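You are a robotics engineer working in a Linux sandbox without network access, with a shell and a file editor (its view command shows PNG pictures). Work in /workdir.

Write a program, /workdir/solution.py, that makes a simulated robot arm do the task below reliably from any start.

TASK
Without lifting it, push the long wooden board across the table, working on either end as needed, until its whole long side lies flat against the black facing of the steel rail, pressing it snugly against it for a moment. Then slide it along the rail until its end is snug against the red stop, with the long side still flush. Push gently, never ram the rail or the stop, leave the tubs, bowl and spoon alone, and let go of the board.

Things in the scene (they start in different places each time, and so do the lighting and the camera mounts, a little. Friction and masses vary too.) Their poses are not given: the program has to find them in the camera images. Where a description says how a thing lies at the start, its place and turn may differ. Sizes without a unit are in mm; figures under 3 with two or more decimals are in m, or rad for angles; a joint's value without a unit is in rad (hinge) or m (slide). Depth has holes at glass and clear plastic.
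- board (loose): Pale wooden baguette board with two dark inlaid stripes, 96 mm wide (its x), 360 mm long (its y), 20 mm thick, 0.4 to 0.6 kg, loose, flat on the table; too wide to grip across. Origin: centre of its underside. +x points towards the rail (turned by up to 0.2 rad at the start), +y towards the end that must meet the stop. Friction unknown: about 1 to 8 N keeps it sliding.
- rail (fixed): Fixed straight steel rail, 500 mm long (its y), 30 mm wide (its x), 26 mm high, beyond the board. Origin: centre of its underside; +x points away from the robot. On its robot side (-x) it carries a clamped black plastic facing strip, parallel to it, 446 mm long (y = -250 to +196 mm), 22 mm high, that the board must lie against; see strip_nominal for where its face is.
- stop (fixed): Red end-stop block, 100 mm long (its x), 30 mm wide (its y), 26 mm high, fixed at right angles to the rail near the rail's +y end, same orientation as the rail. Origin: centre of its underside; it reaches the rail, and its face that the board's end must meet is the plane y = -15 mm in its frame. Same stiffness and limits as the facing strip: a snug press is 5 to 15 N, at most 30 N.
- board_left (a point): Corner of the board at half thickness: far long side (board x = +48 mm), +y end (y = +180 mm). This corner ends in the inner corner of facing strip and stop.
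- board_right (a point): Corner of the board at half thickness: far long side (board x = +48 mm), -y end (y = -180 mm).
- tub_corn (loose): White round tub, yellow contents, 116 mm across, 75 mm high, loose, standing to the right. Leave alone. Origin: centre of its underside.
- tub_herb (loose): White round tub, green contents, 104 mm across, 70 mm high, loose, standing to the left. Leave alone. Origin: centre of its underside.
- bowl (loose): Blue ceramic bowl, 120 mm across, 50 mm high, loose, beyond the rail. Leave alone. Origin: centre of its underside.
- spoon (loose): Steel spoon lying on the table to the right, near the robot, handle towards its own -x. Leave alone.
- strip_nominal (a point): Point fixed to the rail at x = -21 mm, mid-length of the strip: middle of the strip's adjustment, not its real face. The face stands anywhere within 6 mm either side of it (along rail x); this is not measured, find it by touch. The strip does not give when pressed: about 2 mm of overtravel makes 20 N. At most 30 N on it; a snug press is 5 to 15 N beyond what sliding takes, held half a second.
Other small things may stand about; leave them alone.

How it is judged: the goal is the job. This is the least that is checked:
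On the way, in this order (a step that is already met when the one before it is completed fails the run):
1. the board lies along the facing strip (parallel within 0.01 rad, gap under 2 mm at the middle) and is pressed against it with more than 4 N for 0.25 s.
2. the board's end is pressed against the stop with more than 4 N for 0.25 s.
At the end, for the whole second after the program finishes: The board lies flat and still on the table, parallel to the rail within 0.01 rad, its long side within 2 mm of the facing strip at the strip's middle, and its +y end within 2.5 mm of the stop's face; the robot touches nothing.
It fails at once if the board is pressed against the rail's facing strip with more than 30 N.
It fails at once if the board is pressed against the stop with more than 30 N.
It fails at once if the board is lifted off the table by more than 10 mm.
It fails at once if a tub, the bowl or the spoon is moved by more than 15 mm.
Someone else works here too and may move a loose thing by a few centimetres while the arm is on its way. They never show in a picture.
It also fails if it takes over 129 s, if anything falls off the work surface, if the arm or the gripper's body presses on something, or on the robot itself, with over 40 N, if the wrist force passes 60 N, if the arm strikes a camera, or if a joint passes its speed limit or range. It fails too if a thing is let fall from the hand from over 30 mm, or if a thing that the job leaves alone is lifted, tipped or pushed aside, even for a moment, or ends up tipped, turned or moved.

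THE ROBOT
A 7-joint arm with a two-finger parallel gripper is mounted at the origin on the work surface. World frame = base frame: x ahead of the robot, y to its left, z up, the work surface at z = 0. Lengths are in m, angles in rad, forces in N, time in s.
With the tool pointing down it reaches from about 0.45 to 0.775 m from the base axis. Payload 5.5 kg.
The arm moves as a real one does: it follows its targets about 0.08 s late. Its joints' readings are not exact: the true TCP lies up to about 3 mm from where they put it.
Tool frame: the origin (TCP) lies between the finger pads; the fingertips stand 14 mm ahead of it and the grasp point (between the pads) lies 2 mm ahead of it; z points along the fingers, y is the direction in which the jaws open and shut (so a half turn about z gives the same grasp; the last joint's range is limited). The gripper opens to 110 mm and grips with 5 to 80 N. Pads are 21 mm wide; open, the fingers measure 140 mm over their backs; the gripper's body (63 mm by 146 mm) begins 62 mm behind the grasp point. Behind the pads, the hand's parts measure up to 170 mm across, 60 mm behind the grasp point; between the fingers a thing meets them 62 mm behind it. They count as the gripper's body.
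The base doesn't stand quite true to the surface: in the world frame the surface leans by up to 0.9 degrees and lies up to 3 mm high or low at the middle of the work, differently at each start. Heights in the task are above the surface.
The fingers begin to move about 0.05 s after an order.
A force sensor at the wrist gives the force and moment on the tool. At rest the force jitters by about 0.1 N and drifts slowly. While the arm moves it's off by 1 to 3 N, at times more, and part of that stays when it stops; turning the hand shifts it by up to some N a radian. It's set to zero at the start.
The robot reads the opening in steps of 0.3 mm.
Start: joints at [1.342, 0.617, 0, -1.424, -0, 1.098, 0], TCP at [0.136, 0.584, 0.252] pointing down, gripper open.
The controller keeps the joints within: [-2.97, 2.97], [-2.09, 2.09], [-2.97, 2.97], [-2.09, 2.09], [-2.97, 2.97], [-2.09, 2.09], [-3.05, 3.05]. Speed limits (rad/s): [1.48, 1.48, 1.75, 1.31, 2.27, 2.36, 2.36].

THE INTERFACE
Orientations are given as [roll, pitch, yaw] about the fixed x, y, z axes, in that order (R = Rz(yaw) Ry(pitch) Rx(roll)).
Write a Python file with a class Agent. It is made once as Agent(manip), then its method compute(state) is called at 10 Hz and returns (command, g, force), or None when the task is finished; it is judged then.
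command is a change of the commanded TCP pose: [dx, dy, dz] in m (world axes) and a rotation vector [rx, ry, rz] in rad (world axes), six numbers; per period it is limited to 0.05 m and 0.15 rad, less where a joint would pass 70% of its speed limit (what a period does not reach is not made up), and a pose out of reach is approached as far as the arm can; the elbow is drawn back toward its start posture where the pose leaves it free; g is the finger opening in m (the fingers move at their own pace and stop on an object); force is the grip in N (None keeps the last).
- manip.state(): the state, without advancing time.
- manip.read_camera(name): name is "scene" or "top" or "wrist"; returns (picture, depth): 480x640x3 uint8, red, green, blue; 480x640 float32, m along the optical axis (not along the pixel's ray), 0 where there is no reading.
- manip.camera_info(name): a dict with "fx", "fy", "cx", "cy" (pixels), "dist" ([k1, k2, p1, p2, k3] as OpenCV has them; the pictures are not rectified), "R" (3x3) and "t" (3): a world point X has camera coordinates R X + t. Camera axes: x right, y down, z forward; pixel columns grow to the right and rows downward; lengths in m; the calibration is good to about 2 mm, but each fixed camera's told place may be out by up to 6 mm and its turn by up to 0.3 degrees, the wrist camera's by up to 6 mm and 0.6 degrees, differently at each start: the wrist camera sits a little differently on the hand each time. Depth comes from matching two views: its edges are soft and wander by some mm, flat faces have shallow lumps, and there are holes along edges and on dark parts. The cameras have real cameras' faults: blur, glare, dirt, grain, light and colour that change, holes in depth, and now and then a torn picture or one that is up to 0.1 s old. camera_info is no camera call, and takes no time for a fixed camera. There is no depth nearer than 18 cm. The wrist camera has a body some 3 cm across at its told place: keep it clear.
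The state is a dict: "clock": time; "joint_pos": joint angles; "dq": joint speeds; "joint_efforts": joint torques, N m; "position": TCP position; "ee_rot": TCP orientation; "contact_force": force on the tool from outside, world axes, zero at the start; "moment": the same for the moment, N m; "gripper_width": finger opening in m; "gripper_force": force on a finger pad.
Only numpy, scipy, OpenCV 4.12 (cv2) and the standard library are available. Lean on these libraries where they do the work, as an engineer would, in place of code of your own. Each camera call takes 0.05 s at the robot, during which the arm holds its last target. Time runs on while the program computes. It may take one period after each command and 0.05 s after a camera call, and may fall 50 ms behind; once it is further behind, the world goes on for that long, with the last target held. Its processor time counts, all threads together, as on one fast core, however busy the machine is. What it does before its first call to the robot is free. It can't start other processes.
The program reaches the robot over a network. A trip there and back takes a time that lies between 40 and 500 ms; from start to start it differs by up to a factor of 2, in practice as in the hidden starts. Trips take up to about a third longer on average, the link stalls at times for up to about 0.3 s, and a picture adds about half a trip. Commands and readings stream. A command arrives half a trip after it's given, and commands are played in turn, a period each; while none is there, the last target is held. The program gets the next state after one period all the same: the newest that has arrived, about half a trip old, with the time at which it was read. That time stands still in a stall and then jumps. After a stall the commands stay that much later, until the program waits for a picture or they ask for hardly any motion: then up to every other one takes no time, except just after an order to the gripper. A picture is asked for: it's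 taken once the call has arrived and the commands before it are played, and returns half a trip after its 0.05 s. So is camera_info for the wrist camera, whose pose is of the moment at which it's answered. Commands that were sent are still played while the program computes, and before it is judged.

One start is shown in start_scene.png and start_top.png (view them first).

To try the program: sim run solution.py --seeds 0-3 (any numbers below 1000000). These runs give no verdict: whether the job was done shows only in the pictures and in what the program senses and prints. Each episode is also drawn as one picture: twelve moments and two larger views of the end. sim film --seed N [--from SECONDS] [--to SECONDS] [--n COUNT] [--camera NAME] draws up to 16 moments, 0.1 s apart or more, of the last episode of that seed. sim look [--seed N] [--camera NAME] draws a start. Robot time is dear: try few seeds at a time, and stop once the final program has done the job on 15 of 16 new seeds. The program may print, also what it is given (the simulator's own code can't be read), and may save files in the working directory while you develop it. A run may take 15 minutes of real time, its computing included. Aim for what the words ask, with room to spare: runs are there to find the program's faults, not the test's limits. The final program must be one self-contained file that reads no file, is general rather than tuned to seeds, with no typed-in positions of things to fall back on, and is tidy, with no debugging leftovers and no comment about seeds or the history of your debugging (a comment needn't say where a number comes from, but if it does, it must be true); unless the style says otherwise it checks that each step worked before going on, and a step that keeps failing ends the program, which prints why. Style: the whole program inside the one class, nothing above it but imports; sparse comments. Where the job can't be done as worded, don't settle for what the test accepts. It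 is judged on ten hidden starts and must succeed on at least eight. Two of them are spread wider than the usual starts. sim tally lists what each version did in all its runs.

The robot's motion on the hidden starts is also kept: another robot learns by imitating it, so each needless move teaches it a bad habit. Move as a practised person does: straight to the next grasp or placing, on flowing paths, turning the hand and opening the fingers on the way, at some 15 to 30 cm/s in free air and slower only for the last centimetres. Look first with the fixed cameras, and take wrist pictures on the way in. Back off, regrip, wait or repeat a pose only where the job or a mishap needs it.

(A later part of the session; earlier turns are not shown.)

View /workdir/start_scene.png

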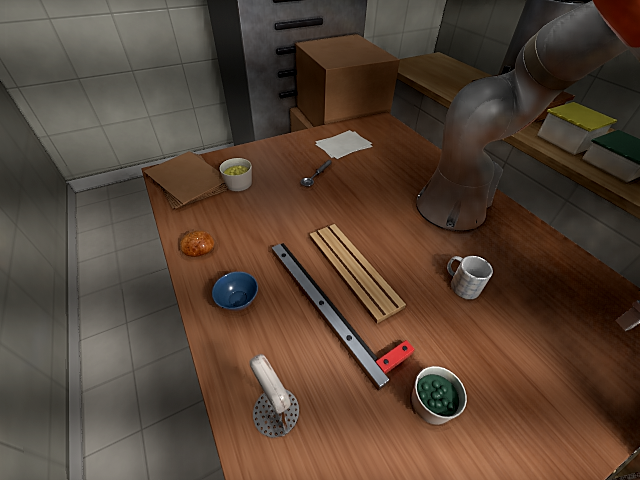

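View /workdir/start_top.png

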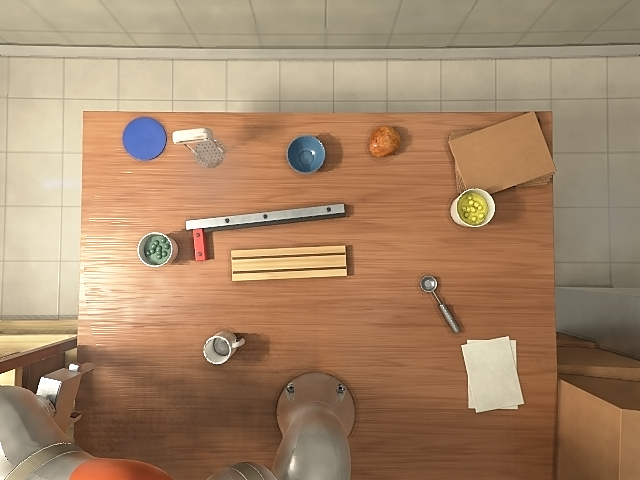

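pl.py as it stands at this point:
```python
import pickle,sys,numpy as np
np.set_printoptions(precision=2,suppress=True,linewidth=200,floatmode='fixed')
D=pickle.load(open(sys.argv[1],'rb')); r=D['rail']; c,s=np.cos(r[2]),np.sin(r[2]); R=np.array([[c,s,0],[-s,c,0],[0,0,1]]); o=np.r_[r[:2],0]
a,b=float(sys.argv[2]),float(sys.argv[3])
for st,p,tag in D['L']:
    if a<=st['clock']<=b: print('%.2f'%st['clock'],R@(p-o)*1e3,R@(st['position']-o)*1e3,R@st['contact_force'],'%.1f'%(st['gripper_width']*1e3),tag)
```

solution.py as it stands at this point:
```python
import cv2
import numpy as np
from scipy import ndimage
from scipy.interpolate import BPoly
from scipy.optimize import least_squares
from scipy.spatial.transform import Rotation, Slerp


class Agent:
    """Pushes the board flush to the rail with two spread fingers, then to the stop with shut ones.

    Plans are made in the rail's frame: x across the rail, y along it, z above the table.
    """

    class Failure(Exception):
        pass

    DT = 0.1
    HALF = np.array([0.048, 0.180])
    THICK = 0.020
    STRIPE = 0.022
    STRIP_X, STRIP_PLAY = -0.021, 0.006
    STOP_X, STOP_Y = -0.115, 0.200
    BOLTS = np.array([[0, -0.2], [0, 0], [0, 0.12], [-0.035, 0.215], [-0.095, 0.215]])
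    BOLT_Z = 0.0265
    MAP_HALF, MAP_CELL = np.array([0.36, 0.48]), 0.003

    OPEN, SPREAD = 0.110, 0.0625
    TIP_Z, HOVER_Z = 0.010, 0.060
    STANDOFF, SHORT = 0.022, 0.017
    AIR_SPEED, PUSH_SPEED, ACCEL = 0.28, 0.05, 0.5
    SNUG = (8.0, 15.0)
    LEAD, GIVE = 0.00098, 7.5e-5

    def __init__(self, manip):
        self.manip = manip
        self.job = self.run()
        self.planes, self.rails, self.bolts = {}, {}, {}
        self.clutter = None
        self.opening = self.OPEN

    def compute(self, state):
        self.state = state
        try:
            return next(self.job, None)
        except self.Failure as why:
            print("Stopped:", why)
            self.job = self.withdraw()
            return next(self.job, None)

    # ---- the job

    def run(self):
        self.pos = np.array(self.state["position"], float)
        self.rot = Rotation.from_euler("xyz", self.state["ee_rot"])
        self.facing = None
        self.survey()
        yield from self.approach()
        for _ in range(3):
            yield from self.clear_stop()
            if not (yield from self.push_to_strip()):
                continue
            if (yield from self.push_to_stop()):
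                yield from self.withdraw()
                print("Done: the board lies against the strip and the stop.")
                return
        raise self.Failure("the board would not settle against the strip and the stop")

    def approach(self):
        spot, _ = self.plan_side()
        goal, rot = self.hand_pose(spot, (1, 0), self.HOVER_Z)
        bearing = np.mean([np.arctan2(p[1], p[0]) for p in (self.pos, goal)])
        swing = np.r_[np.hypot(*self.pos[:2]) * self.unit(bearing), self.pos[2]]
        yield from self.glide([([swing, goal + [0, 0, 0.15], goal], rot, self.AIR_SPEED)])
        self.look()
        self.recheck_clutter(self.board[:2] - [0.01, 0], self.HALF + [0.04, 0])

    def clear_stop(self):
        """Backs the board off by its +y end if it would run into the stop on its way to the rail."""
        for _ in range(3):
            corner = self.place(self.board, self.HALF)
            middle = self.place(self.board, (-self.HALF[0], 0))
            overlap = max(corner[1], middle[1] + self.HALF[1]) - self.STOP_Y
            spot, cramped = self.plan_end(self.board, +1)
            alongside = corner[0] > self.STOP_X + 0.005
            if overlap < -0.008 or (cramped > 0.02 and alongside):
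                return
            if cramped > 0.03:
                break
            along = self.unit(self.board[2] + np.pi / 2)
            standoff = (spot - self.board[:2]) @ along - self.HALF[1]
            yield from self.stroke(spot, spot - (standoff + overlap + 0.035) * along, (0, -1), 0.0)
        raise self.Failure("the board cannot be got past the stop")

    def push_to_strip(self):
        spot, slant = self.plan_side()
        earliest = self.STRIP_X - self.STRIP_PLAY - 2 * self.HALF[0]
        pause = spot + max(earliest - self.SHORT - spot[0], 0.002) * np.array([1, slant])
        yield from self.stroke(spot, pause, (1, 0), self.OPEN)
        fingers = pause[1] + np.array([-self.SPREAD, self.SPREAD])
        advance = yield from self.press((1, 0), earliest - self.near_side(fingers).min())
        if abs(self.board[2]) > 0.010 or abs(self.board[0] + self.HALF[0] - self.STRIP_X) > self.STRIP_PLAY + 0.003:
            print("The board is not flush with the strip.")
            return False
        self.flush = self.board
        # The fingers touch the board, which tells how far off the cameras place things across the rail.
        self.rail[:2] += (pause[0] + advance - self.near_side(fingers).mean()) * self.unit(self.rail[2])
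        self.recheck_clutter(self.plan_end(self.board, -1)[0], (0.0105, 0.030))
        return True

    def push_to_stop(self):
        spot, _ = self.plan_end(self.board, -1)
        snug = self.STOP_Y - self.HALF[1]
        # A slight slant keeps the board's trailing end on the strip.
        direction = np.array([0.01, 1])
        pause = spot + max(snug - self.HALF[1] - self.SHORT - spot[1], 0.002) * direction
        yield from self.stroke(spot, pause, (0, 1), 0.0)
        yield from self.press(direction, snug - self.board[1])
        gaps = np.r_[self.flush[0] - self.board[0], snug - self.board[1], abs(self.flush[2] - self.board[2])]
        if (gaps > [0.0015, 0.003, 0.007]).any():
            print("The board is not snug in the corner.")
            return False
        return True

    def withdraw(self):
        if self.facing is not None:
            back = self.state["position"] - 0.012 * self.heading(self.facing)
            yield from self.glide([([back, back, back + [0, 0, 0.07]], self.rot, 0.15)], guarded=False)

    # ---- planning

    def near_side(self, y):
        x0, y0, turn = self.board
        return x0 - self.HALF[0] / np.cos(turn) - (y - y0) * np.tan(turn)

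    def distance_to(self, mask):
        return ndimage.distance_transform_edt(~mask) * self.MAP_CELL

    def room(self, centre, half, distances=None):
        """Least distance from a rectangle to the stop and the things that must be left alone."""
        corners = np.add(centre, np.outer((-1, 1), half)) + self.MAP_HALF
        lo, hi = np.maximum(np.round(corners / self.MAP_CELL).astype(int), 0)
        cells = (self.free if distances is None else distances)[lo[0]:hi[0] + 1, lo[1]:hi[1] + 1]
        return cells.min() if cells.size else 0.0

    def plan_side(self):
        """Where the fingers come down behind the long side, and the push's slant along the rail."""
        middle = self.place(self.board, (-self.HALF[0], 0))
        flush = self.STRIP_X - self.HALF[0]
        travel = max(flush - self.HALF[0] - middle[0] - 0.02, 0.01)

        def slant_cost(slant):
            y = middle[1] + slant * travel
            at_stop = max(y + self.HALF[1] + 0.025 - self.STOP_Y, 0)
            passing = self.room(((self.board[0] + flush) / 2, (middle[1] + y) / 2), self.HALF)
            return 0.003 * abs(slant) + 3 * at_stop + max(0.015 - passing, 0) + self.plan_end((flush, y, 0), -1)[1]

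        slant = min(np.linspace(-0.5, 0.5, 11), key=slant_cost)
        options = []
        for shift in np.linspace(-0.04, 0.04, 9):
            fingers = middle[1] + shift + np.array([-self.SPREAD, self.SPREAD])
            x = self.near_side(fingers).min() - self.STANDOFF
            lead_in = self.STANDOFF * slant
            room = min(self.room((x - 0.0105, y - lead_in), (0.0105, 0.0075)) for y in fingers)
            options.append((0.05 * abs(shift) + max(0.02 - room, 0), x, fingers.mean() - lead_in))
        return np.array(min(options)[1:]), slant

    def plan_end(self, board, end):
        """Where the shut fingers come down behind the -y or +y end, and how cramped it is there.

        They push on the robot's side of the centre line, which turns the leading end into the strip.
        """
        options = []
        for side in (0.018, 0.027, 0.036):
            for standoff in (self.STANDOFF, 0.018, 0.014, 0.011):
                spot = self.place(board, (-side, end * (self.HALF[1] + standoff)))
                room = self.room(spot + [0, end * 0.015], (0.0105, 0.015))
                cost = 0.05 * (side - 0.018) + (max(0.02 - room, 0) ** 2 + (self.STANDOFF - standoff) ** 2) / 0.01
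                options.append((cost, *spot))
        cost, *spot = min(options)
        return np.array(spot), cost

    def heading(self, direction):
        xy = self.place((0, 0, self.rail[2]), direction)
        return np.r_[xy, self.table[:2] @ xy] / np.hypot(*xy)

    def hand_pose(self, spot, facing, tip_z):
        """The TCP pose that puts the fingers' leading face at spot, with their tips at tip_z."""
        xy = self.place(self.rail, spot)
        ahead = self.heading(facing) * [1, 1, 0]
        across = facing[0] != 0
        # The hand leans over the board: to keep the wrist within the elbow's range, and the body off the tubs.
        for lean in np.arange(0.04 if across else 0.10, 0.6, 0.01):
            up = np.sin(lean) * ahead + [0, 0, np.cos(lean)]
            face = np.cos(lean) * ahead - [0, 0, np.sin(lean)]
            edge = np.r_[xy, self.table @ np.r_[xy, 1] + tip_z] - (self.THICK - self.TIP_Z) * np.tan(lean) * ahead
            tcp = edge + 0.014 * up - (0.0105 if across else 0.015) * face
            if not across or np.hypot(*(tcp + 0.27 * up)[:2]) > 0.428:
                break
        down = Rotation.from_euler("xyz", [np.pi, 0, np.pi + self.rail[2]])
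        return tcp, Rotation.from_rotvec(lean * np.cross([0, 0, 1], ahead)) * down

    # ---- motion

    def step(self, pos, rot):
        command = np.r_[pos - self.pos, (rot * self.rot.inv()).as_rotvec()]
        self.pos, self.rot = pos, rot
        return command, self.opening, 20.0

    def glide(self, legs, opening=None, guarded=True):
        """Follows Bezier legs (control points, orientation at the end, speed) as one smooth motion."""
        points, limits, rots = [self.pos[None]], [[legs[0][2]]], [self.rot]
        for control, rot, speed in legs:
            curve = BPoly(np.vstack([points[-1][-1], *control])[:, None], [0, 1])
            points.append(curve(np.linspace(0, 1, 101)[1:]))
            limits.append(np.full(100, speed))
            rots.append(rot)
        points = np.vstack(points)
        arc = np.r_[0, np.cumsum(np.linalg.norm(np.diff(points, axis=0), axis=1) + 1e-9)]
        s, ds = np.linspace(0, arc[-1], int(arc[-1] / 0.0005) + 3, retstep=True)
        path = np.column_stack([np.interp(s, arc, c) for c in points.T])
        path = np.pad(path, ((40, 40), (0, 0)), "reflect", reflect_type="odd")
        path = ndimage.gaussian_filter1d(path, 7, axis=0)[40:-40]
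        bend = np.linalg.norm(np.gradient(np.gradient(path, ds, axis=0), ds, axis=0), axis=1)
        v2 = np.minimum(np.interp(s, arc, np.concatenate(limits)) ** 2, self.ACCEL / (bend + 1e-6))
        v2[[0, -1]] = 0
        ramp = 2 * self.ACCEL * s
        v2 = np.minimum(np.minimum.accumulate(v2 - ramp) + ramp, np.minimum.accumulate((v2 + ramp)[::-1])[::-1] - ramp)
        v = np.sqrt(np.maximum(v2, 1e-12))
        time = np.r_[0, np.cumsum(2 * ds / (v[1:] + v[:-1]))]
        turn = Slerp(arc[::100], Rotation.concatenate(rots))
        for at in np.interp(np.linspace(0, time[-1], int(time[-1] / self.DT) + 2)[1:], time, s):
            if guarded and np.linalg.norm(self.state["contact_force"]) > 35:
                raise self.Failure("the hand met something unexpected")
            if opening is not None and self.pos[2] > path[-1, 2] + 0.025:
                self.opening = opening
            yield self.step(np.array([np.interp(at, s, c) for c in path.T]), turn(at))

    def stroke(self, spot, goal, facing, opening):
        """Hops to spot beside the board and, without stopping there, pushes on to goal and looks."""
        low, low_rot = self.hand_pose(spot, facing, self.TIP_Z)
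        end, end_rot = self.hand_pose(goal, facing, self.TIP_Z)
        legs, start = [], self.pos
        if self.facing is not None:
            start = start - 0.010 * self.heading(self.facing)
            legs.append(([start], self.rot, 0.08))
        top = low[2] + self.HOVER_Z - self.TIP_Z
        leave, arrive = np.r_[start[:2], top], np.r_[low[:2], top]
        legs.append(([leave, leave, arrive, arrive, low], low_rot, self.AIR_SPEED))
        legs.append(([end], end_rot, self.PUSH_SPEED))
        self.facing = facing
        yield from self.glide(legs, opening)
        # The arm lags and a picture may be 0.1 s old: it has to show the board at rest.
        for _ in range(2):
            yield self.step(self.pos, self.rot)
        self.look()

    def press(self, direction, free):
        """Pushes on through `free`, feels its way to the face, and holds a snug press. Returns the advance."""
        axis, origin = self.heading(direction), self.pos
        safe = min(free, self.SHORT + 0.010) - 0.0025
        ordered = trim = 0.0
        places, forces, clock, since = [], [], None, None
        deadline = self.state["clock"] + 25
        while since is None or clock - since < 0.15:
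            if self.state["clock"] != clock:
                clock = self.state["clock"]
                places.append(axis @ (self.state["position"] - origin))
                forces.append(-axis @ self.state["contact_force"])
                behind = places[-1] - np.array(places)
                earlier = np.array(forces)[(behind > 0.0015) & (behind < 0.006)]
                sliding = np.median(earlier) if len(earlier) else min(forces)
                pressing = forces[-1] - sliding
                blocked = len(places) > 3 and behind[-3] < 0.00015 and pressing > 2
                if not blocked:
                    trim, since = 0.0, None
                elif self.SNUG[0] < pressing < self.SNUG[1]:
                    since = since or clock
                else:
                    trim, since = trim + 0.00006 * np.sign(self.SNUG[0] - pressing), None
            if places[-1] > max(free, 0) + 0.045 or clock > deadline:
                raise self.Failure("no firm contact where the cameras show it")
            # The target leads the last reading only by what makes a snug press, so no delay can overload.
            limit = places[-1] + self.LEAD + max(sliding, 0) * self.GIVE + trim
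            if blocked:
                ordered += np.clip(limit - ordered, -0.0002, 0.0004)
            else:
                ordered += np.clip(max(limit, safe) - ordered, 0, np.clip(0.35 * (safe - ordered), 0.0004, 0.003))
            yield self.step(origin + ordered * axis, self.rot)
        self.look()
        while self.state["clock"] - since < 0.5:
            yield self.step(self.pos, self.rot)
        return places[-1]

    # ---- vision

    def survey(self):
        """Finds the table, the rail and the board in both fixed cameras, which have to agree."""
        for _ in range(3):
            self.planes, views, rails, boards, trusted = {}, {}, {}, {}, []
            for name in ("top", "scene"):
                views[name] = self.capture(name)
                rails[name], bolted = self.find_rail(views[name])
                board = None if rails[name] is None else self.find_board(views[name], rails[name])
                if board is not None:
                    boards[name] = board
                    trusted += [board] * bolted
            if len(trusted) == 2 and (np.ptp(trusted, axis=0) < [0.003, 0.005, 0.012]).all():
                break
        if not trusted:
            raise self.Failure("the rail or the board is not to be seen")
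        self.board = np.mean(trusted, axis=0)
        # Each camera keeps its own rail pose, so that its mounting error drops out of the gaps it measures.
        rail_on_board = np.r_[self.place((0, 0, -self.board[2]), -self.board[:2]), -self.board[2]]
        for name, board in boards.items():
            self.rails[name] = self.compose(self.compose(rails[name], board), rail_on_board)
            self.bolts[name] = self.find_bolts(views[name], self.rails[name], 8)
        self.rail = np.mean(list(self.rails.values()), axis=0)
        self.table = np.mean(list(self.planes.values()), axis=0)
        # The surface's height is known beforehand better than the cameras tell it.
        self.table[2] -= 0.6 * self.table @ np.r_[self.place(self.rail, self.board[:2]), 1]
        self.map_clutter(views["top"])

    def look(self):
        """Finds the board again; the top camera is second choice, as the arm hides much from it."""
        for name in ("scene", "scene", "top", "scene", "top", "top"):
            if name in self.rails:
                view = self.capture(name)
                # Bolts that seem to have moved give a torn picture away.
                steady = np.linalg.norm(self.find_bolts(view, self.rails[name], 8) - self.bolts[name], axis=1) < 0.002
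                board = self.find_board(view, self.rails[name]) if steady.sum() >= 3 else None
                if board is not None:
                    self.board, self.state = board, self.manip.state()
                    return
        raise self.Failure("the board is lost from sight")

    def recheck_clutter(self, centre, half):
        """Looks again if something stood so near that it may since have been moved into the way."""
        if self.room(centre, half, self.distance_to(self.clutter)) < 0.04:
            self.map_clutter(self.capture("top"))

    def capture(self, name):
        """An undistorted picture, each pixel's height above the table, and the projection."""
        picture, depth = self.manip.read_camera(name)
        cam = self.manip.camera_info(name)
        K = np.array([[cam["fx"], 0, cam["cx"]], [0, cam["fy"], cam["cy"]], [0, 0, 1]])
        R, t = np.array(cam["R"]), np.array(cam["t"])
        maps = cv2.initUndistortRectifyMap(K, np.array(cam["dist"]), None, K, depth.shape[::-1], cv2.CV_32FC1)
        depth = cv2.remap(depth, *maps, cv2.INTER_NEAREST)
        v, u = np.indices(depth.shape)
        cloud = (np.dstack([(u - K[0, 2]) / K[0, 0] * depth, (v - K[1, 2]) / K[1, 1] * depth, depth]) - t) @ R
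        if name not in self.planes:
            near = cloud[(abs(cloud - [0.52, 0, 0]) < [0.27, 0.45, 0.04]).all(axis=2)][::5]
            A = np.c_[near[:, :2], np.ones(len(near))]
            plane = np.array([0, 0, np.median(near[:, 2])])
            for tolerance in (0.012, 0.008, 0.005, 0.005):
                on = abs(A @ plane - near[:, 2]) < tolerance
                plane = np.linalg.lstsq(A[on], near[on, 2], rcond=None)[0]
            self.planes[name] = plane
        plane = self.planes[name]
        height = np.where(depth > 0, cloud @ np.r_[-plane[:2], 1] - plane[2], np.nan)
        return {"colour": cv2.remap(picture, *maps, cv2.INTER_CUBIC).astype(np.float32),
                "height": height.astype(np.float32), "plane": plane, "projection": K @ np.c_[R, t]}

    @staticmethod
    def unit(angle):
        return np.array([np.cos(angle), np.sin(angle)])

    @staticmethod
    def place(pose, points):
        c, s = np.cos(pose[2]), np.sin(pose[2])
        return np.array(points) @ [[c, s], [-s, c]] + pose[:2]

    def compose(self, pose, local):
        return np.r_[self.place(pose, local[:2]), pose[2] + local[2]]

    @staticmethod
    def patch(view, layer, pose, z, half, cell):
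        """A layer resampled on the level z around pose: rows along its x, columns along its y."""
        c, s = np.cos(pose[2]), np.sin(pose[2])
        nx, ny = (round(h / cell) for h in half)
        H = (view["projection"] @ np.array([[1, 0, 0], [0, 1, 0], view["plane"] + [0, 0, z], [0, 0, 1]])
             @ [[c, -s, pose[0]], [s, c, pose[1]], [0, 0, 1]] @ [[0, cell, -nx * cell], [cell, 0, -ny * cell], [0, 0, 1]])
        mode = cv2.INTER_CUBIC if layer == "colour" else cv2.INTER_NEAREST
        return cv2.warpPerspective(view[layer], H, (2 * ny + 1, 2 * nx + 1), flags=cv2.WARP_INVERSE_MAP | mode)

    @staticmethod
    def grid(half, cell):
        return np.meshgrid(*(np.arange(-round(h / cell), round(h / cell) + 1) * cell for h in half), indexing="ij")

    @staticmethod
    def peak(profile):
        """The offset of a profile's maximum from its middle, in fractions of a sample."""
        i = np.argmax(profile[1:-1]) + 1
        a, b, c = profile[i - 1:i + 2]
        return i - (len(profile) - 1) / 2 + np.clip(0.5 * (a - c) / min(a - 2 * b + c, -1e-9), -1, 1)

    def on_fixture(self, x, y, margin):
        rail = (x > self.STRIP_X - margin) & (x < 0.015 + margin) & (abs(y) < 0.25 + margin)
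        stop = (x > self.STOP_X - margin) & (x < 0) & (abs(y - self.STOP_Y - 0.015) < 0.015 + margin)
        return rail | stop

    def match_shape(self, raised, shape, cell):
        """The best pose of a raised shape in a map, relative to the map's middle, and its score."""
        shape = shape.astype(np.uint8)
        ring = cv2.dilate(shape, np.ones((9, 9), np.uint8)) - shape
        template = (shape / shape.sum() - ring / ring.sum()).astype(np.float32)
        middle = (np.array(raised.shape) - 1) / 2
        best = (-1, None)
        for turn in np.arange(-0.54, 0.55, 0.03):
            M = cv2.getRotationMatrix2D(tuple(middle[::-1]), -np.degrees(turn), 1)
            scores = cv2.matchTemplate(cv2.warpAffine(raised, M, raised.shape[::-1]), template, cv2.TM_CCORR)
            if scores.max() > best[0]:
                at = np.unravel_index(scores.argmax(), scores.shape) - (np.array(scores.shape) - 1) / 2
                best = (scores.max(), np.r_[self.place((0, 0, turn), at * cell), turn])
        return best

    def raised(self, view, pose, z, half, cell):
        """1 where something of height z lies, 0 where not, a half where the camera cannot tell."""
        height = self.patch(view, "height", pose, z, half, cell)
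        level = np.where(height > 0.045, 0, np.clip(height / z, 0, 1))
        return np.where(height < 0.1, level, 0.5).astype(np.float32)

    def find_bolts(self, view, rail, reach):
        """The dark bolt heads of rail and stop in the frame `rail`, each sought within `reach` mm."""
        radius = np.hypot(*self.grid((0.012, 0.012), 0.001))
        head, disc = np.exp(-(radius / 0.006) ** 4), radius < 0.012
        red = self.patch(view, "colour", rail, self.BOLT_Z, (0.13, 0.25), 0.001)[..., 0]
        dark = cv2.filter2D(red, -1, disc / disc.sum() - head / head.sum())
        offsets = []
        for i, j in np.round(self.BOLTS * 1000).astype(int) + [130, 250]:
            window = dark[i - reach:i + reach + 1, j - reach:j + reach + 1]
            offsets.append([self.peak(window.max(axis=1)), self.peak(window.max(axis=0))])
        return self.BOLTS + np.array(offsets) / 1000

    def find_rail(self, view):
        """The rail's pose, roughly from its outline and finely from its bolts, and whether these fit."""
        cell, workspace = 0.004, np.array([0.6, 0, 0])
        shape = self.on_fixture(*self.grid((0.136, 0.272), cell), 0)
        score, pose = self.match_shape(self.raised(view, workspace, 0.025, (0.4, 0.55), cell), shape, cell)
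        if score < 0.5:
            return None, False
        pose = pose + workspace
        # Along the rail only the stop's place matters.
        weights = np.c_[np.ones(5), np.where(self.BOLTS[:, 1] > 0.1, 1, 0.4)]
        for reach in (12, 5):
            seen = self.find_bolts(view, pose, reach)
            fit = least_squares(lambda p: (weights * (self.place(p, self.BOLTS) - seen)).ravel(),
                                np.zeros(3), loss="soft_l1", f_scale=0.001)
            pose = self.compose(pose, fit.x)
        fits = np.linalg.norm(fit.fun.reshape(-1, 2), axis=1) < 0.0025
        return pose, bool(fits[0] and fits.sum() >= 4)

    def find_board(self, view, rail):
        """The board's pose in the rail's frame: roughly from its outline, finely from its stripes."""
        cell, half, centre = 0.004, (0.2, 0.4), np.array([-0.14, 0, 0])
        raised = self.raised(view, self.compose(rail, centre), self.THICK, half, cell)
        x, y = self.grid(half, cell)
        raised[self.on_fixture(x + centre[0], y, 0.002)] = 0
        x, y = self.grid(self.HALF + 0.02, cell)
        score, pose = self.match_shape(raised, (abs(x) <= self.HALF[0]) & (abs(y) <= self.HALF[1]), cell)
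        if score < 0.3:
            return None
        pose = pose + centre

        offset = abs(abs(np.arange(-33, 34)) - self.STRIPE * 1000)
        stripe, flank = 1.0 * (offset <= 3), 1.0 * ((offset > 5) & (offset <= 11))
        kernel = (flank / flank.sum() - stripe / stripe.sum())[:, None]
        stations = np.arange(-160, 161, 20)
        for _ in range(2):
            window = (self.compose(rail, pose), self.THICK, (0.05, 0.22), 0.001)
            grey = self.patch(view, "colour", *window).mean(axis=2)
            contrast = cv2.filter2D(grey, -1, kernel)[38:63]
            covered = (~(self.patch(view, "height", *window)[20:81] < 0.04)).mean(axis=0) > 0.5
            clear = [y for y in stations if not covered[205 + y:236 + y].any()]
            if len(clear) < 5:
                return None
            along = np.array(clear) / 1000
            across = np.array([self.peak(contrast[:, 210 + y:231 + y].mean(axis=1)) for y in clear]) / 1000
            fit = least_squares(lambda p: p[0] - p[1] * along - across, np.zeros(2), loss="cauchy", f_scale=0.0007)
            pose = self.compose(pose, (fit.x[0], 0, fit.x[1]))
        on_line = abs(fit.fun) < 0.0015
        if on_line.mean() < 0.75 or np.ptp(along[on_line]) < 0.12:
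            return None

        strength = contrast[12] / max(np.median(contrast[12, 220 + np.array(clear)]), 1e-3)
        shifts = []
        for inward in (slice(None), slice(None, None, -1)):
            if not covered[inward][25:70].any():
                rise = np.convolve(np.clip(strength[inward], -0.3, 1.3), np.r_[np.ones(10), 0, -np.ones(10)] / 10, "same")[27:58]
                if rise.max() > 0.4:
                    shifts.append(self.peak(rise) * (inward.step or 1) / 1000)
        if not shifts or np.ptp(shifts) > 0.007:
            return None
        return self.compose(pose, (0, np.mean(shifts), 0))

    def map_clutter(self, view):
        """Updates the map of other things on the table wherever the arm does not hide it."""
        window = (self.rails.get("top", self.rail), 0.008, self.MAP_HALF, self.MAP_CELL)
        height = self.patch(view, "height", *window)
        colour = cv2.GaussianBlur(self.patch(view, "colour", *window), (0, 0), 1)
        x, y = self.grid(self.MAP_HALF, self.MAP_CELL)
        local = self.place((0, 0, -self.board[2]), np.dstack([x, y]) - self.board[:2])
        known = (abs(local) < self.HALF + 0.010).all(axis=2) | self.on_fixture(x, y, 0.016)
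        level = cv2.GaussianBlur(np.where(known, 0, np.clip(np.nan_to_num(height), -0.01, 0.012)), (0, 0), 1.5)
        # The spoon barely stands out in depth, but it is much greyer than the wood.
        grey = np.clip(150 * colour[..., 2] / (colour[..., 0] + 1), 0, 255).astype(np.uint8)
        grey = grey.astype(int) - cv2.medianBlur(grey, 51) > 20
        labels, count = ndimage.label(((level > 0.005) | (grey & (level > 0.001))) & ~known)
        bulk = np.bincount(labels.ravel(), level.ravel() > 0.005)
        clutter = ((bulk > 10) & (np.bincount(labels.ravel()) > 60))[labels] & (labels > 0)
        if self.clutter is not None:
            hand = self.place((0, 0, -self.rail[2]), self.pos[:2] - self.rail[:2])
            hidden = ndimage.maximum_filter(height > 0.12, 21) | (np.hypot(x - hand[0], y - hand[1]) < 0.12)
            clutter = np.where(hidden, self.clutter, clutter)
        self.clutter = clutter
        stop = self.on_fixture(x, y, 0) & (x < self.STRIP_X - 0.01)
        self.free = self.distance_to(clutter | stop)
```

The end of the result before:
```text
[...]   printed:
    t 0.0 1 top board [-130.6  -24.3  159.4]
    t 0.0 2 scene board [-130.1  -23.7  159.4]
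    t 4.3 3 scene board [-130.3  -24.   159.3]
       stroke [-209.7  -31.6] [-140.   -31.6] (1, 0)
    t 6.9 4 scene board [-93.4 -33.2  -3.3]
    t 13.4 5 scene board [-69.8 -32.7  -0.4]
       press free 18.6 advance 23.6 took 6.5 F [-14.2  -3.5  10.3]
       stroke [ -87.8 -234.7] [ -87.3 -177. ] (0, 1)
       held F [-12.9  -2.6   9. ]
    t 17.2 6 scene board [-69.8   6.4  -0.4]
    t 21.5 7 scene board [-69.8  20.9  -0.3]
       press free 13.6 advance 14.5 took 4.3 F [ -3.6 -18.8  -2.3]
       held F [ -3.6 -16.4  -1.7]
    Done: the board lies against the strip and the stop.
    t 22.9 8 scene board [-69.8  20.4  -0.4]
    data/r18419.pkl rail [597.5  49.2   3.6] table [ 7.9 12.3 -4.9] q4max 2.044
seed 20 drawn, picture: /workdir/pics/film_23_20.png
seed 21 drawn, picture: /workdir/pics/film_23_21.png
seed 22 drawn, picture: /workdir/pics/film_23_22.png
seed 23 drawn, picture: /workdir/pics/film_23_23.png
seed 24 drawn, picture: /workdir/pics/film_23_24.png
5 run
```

```bash
cd /workdir; python3 pl.py data/r18419.pkl 15.8 22.5 | cut -c1-120; echo; python3 pl.py data/r35379.pkl 13.5 17
```

View /workdir/pics/film_23_22.png

```text
15.83 [ -87.78 -242.85   22.41] [ -89.58 -241.42   50.97] [ 0.56 -0.29  1.47] 0.3 
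15.93 [ -87.73 -238.00   22.42] [ -88.39 -246.57   42.45] [ 0.32 -0.19  0.36] 0.3 
16.02 [ -87.68 -233.10   22.48] [ -87.94 -248.65   32.26] [ 0.03  0.07 -0.50] 0.3 
16.13 [ -87.63 -228.21   22.54] [ -87.98 -247.85   25.01] [-0.09 -0.88 -0.48] 0.3 
16.23 [ -87.59 -223.31   22.60] [ -87.93 -245.07   22.86] [-0.35 -0.19 -0.13] 0.3 
16.32 [ -87.54 -218.41   22.66] [ -87.81 -240.67   22.42] [ 0.12  0.42 -0.80] 0.3 
16.43 [ -87.49 -213.52   22.72] [ -87.75 -235.40   22.43] [ 0.28  0.26 -0.28] 0.3 
16.53 [ -87.44 -208.62   22.78] [ -87.64 -230.53   22.52] [-0.03  0.47  0.15] 0.3 
16.63 [ -87.39 -203.72   22.84] [ -87.60 -226.10   22.59] [-0.39 -1.34 -0.40] 0.3 
16.73 [ -87.34 -198.82   22.90] [ -87.56 -221.24   22.64] [-0.50 -1.18  0.42] 0.3 
16.82 [ -87.29 -193.93   22.96] [ -87.54 -216.75   22.69] [-0.35 -1.63  0.08] 0.3 
16.93 [ -87.27 -191.53   22.99] [ -87.53 -211.87   22.75] [-1.33 -2.25  0.43] 0.3 
17.03 [ -87.27 -191.53   22.99] [ -87.51 -206.58   22.81] [-1.30 -1.84  0.17] 0.3 
17.13 [ -87.27 -191.53   22.99] [ -87.50 -201.69   22.86] [-1.63 -1.84  0.36] 0.3 
17.23 [ -87.24 -188.53   23.03] [ -87.49 -196.81   22.92] [-2.27 -2.31  0.35] 0.3 press
17.86 [ -87.21 -185.69   23.07] [ -87.49 -191.72   22.97] [-2.46 -2.16  0.60] 0.3 press
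17.97 [ -87.19 -183.85   23.09] [ -87.49 -191.71   22.97] [-2.63 -2.77  0.89] 0.3 press
18.07 [ -87.18 -182.65   23.10] [ -87.49 -191.71   22.97] [-2.59 -2.14  0.89] 0.3 press
18.16 [ -87.17 -181.87   23.11] [ -87.48 -190.54   22.99] [-2.26 -2.67  0.66] 0.3 press
18.27 [ -87.17 -181.36   23.12] [ -87.47 -187.47   23.02] [-2.61 -2.40  0.86] 0.3 press
18.36 [ -87.16 -180.96   23.12] [ -87.46 -185.25   23.04] [-3.23 -2.32  0.77] 0.3 press
18.47 [ -87.16 -180.56   23.13] [ -87.46 -183.52   23.06] [-2.99 -2.49  1.31] 0.3 press
18.55 [ -87.16 -180.42   23.13] [ -87.45 -182.65   23.07] [-2.91 -2.15  1.11] 0.3 press
18.66 [ -87.16 -180.42   23.13] [ -87.46 -181.90   23.08] [-2.69 -2.41  1.01] 0.3 press
18.77 [ -87.15 -180.23   23.13] [ -87.45 -181.39   23.08] [-2.71 -2.66  1.17] 0.3 press
18.87 [ -87.15 -179.84   23.14] [ -87.45 -180.99   23.09] [-2.58 -2.70  1.18] 0.3 press
18.97 [ -87.15 -179.56   23.14] [ -87.45 -180.71   23.09] [-2.90 -2.53  1.29] 0.3 press
19.06 [ -87.15 -179.53   23.14] [ -87.47 -180.68   23.09] [-2.84 -2.83  1.34] 0.3 press
19.17 [ -87.15 -179.40   23.14] [ -87.46 -180.55   23.09] [-3.03 -2.98  1.36] 0.3 press
19.27 [ -87.14 -179.08   23.15] [ -87.45 -180.24   23.10] [-3.04 -2.97  1.28] 0.3 press
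19.37 [ -87.14 -178.77   23.15] [ -87.45 -179.93   23.10] [-3.16 -2.80  1.19] 0.3 press
19.46 [ -87.14 -178.62   23.15] [ -87.45 -179.78   23.10] [-3.53 -2.83  1.60] 0.3 press
19.57 [ -87.14 -178.54   23.15] [ -87.46 -179.70   23.10] [-3.10 -2.64  1.54] 0.3 press
19.67 [ -87.14 -178.28   23.16] [ -87.45 -179.44   23.10] [-2.98 -3.00  1.46] 0.3 press
19.76 [ -87.13 -178.01   23.16] [ -87.45 -179.18   23.11] [-3.18 -2.93  1.46] 0.3 press
19.87 [ -87.13 -177.75   23.16] [ -87.45 -178.92   23.11] [-3.64 -3.01  1.09] 0.3 press
19.97 [ -87.13 -177.64   23.16] [ -87.45 -178.81   23.11] [-3.18 -3.18  1.40] 0.3 press
20.06 [ -87.13 -177.48   23.17] [ -87.45 -178.66   23.12] [-3.19 -2.82  1.16] 0.3 press
20.17 [ -87.12 -177.19   23.17] [ -87.45 -178.38   23.12] [-3.57 -2.75  1.45] 0.3 press
20.27 [ -87.12 -176.93   23.17] [ -87.45 -178.11   23.12] [-3.59 -3.03  1.68] 0.3 press
20.37 [ -87.12 -176.74   23.18] [ -87.45 -177.92   23.12] [-3.41 -2.83  1.45] 0.3 press
20.45 [ -87.12 -176.63   23.18] [ -87.45 -177.81   23.12] [-3.31 -2.96  1.13] 0.3 press
20.57 [ -87.12 -176.38   23.18] [ -87.45 -177.57   23.13] [-3.42 -2.60  1.44] 0.3 press
20.67 [ -87.11 -176.15   23.18] [ -87.46 -177.34   23.13] [-3.74 -4.81  1.48] 0.3 press
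20.77 [ -87.11 -176.09   23.18] [ -87.47 -177.28   23.15] [-3.74 -6.83  0.87] 0.3 press
20.87 [ -87.11 -175.99   23.18] [ -87.48 -177.24   23.15] [-3.81 -8.14  0.71] 0.3 press
20.97 [ -87.11 -175.87   23.19] [ -87.49 -177.18   23.17] [ -3.68 -10.50   0.20] 0.3 press
21.06 [ -87.11 -175.81   23.19] [ -87.50 -177.12   23.17] [ -3.51 -12.63  -0.59] 0.3 press
21.12 [ -87.11 -175.79   23.19] [ -87.50 -177.10   23.18] [ -3.61 -13.60  -0.86] 0.3 press
21.12 [ -87.11 -175.79   23.19] [ -87.50 -177.10   23.18] [ -3.61 -13.60  -0.86] 0.3 press
21.36 [ -87.11 -175.73   23.19] [ -87.51 -177.04   23.19] [ -3.51 -16.32  -1.29] 0.3 press
21.47 [ -87.18 -178.03   23.37] [ -87.51 -177.02   23.19] [ -3.69 -16.42  -1.66] 0.3 
22.12 [ -87.36 -183.58   25.29] [ -87.53 -177.05   23.20] [ -3.80 -19.08  -2.35] 0.3 
22.23 [ -87.47 -187.06   31.35] [ -87.53 -177.05   23.20] [ -3.78 -19.14  -2.24] 0.3 
22.32 [ -87.51 -188.48   43.02] [ -87.52 -177.05   23.20] [ -3.74 -18.77  -2.12] 0.3 
22.41 [ -87.52 -188.92   57.51] [ -87.55 -177.45   23.22] [-3.09 -3.11 -1.65] 0.3 

13.51 [-128.38  -25.31   24.01] [-129.41  -25.32   23.97] [-0.87  0.06  0.04] 109.9 press
13.60 [-128.17  -25.31   24.01] [-129.20  -25.32   23.97] [-0.95  0.05 -0.23] 109.9 press
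13.70 [-127.98  -25.31   24.01] [-129.00  -25.32   23.97] [-0.79  0.41 -0.26] 109.9 press
13.80 [-127.85  -25.31   24.01] [-128.88  -25.32   23.97] [-0.90  0.15 -0.16] 109.9 press
13.90 [-127.72  -25.31   24.01] [-128.75  -25.31   23.98] [-0.84 -0.08 -0.08] 109.9 press
14.01 [-127.54  -25.31   24.01] [-128.57  -25.31   23.98] [-0.92  0.01 -0.30] 109.9 press
14.11 [-127.33  -25.31   24.02] [-128.36  -25.32   23.98] [-0.54  0.11 -0.47] 109.9 press
14.20 [-127.15  -25.31   24.02] [-128.18  -25.32   23.98] [-0.81 -0.31 -0.12] 109.9 press
14.31 [-126.97  -25.31   24.02] [-128.00  -25.32   23.98] [-0.77  0.38 -0.05] 109.9 press
14.41 [-126.84  -25.31   24.02] [-127.87  -25.32   23.98] [-0.71  0.29 -0.21] 109.9 press
14.50 [-126.69  -25.31   24.02] [-127.73  -25.31   23.99] [-0.51 -0.04 -0.11] 109.9 press
14.60 [-126.50  -25.31   24.02] [-127.54  -25.32   23.99] [-0.56  0.15 -0.20] 109.9 press
14.71 [-126.30  -25.31   24.03] [-127.34  -25.32   23.99] [-0.96  0.00 -0.03] 109.9 press
14.81 [-126.17  -25.31   24.03] [-127.21  -25.33   23.97] [-1.48 -0.20 -0.04] 109.9 press
14.90 [-126.04  -25.31   24.03] [-127.09  -25.34   23.97] [-1.73 -0.08  0.15] 109.9 press
15.00 [-125.90  -25.31   24.03] [-126.95  -25.34   23.97] [-1.14 -0.21  0.03] 109.9 press
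15.10 [-125.74  -25.31   24.03] [-126.78  -25.34   23.98] [-1.44 -0.10 -0.01] 109.9 press
15.20 [-125.54  -25.31   24.03] [-126.58  -25.34   23.98] [-1.55 -0.38  0.37] 109.9 press
15.31 [-125.46  -25.31   24.03] [-126.50  -25.34   23.96] [-2.64 -0.52  0.70] 109.9 press
15.41 [-125.35  -25.31   24.04] [-126.46  -25.34   23.95] [-4.01 -0.45  1.89] 109.9 press
15.51 [-125.25  -25.31   24.04] [-126.41  -25.34   23.94] [-5.08 -0.79  2.43] 109.9 press
15.61 [-125.14  -25.31   24.04] [-126.36  -25.34   23.94] [-6.83 -1.02  3.61] 109.9 press
15.71 [-125.02  -25.31   24.04] [-126.31  -25.34   23.93] [-8.45 -1.19  4.88] 109.9 press
15.81 [-124.99  -25.31   24.04] [-126.27  -25.34   23.92] [-9.30 -1.23  5.98] 109.9 press
15.90 [-124.97  -25.31   24.04] [-126.25  -25.34   23.91] [-10.16  -1.31   6.70] 109.9 press
16.00 [-124.93  -25.31   24.04] [-126.21  -25.34   23.91] [-11.22  -1.45   7.72] 109.9 press
16.09 [-127.41  -25.31   24.03] [-126.19  -25.34   23.91] [-12.09  -1.39   8.22] 109.9 
16.87 [-132.90  -25.31   24.86] [-126.11  -25.40   23.90] [-14.50  -2.62  10.48] 109.9 
16.97 [-134.81  -25.36   29.20] [-126.12  -25.40   23.89] [-14.56  -2.56  10.43] 109.9
```

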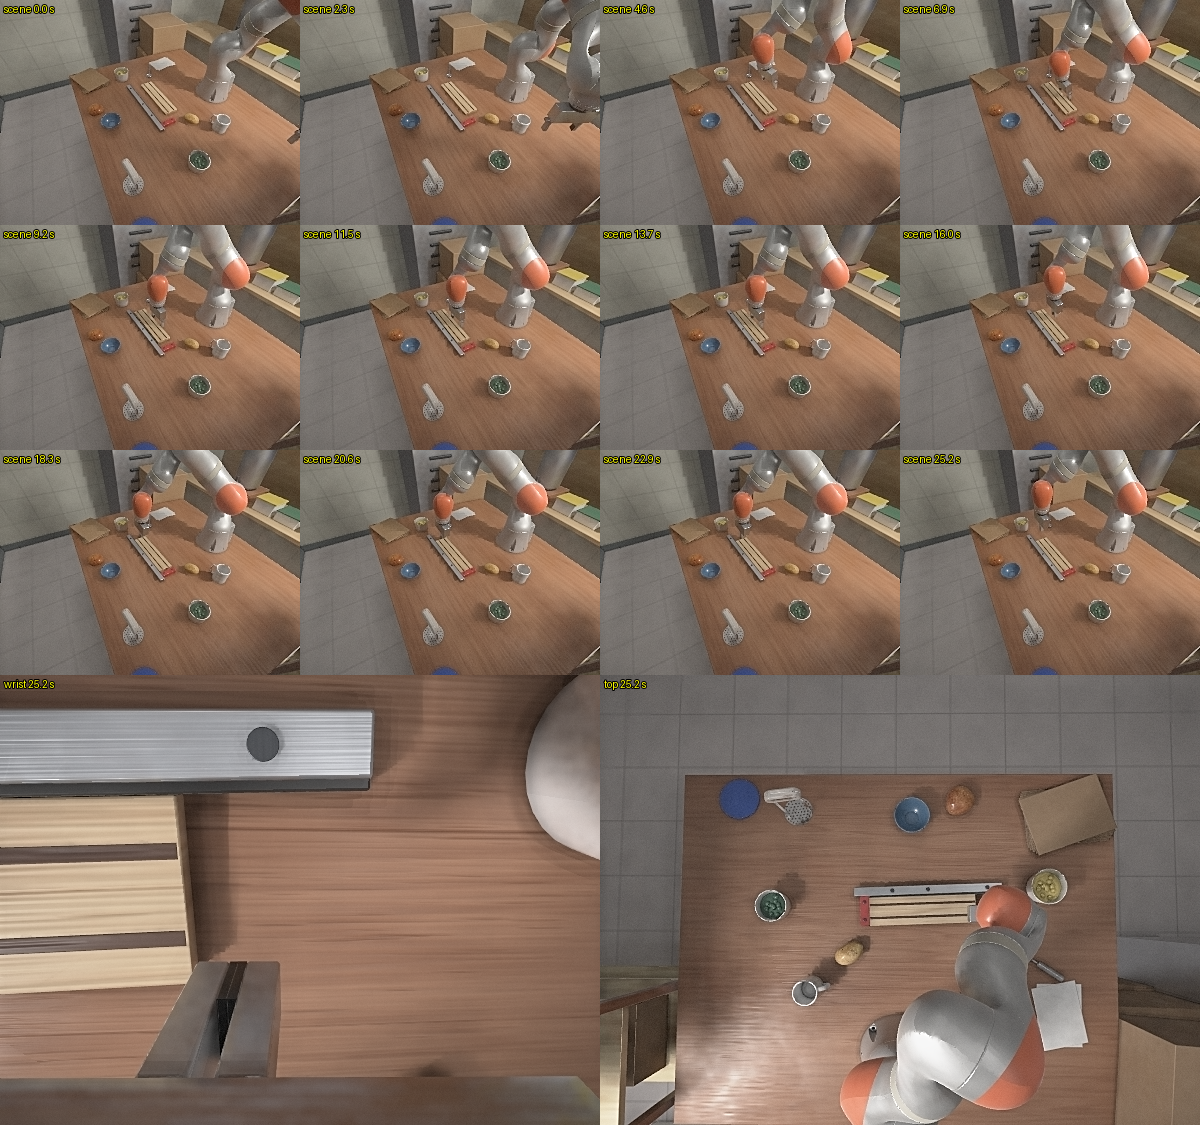

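```bash
cd /workdir; python3 - <<'E'
s=open('solution.py').read()
def rep(a,b):
    global s
    assert s.count(a)==1,a
    s=s.replace(a,b)
rep('''    SNUG = (8.0, 15.0)
    LEAD, GIVE = 0.00098, 7.5e-5
''','''    PRESS, SNUG = 11.5, (8.0, 15.0)
    GIVE = np.array([9e-5, 7e-5])  # m/N, the arm's measured give across and along the rail
''')
rep('''axis, origin = self.heading(direction), self.pos
''','''axis, origin, rest = self.heading(direction), self.pos, np.array(self.state["position"])
        give = self.GIVE @ direction
''')
rep('(self.state["position"] - origin)','(self.state["position"] - rest)')
rep('''                    trim, since = trim + 0.00006 * np.sign(self.SNUG[0] - pressing), None
''','''                    since = None
                    if abs(forces[-1] - forces[-3]) < 1:
                        trim += 0.6 * np.sign(self.PRESS - pressing)
''')
rep("self.LEAD + max(sliding, 0) * self.GIVE + trim","(self.PRESS + trim + sliding - forces[0]) * give")
open('solution.py','w').write(s)
E
cat > df.py <<'E'
import pickle,sys,numpy as np,cv2
ims=[]
for f in sys.argv[1:]:
    P=[p for p in pickle.load(open(f,'rb'))['pics'] if p[0]=='scene']
    a,b=[cv2.cvtColor(p[2],cv2.COLOR_RGB2GRAY).astype(float) for p in (P[0],P[-1])]
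    b*=np.median(a)/np.median(b); g=100/np.median(a)
    ims.append(np.clip(np.dstack([b,b,a])*g,0,255).astype(np.uint8)[100:,100:580])
while len(ims)%4: ims.append(ims[0]*0)
cv2.imwrite('m.png',np.vstack([np.hstack(ims[i:i+4]) for i in range(0,len(ims),4)]))
E
python3 df.py $(ls -tr data/r*.pkl)
```

View /workdir/m.png

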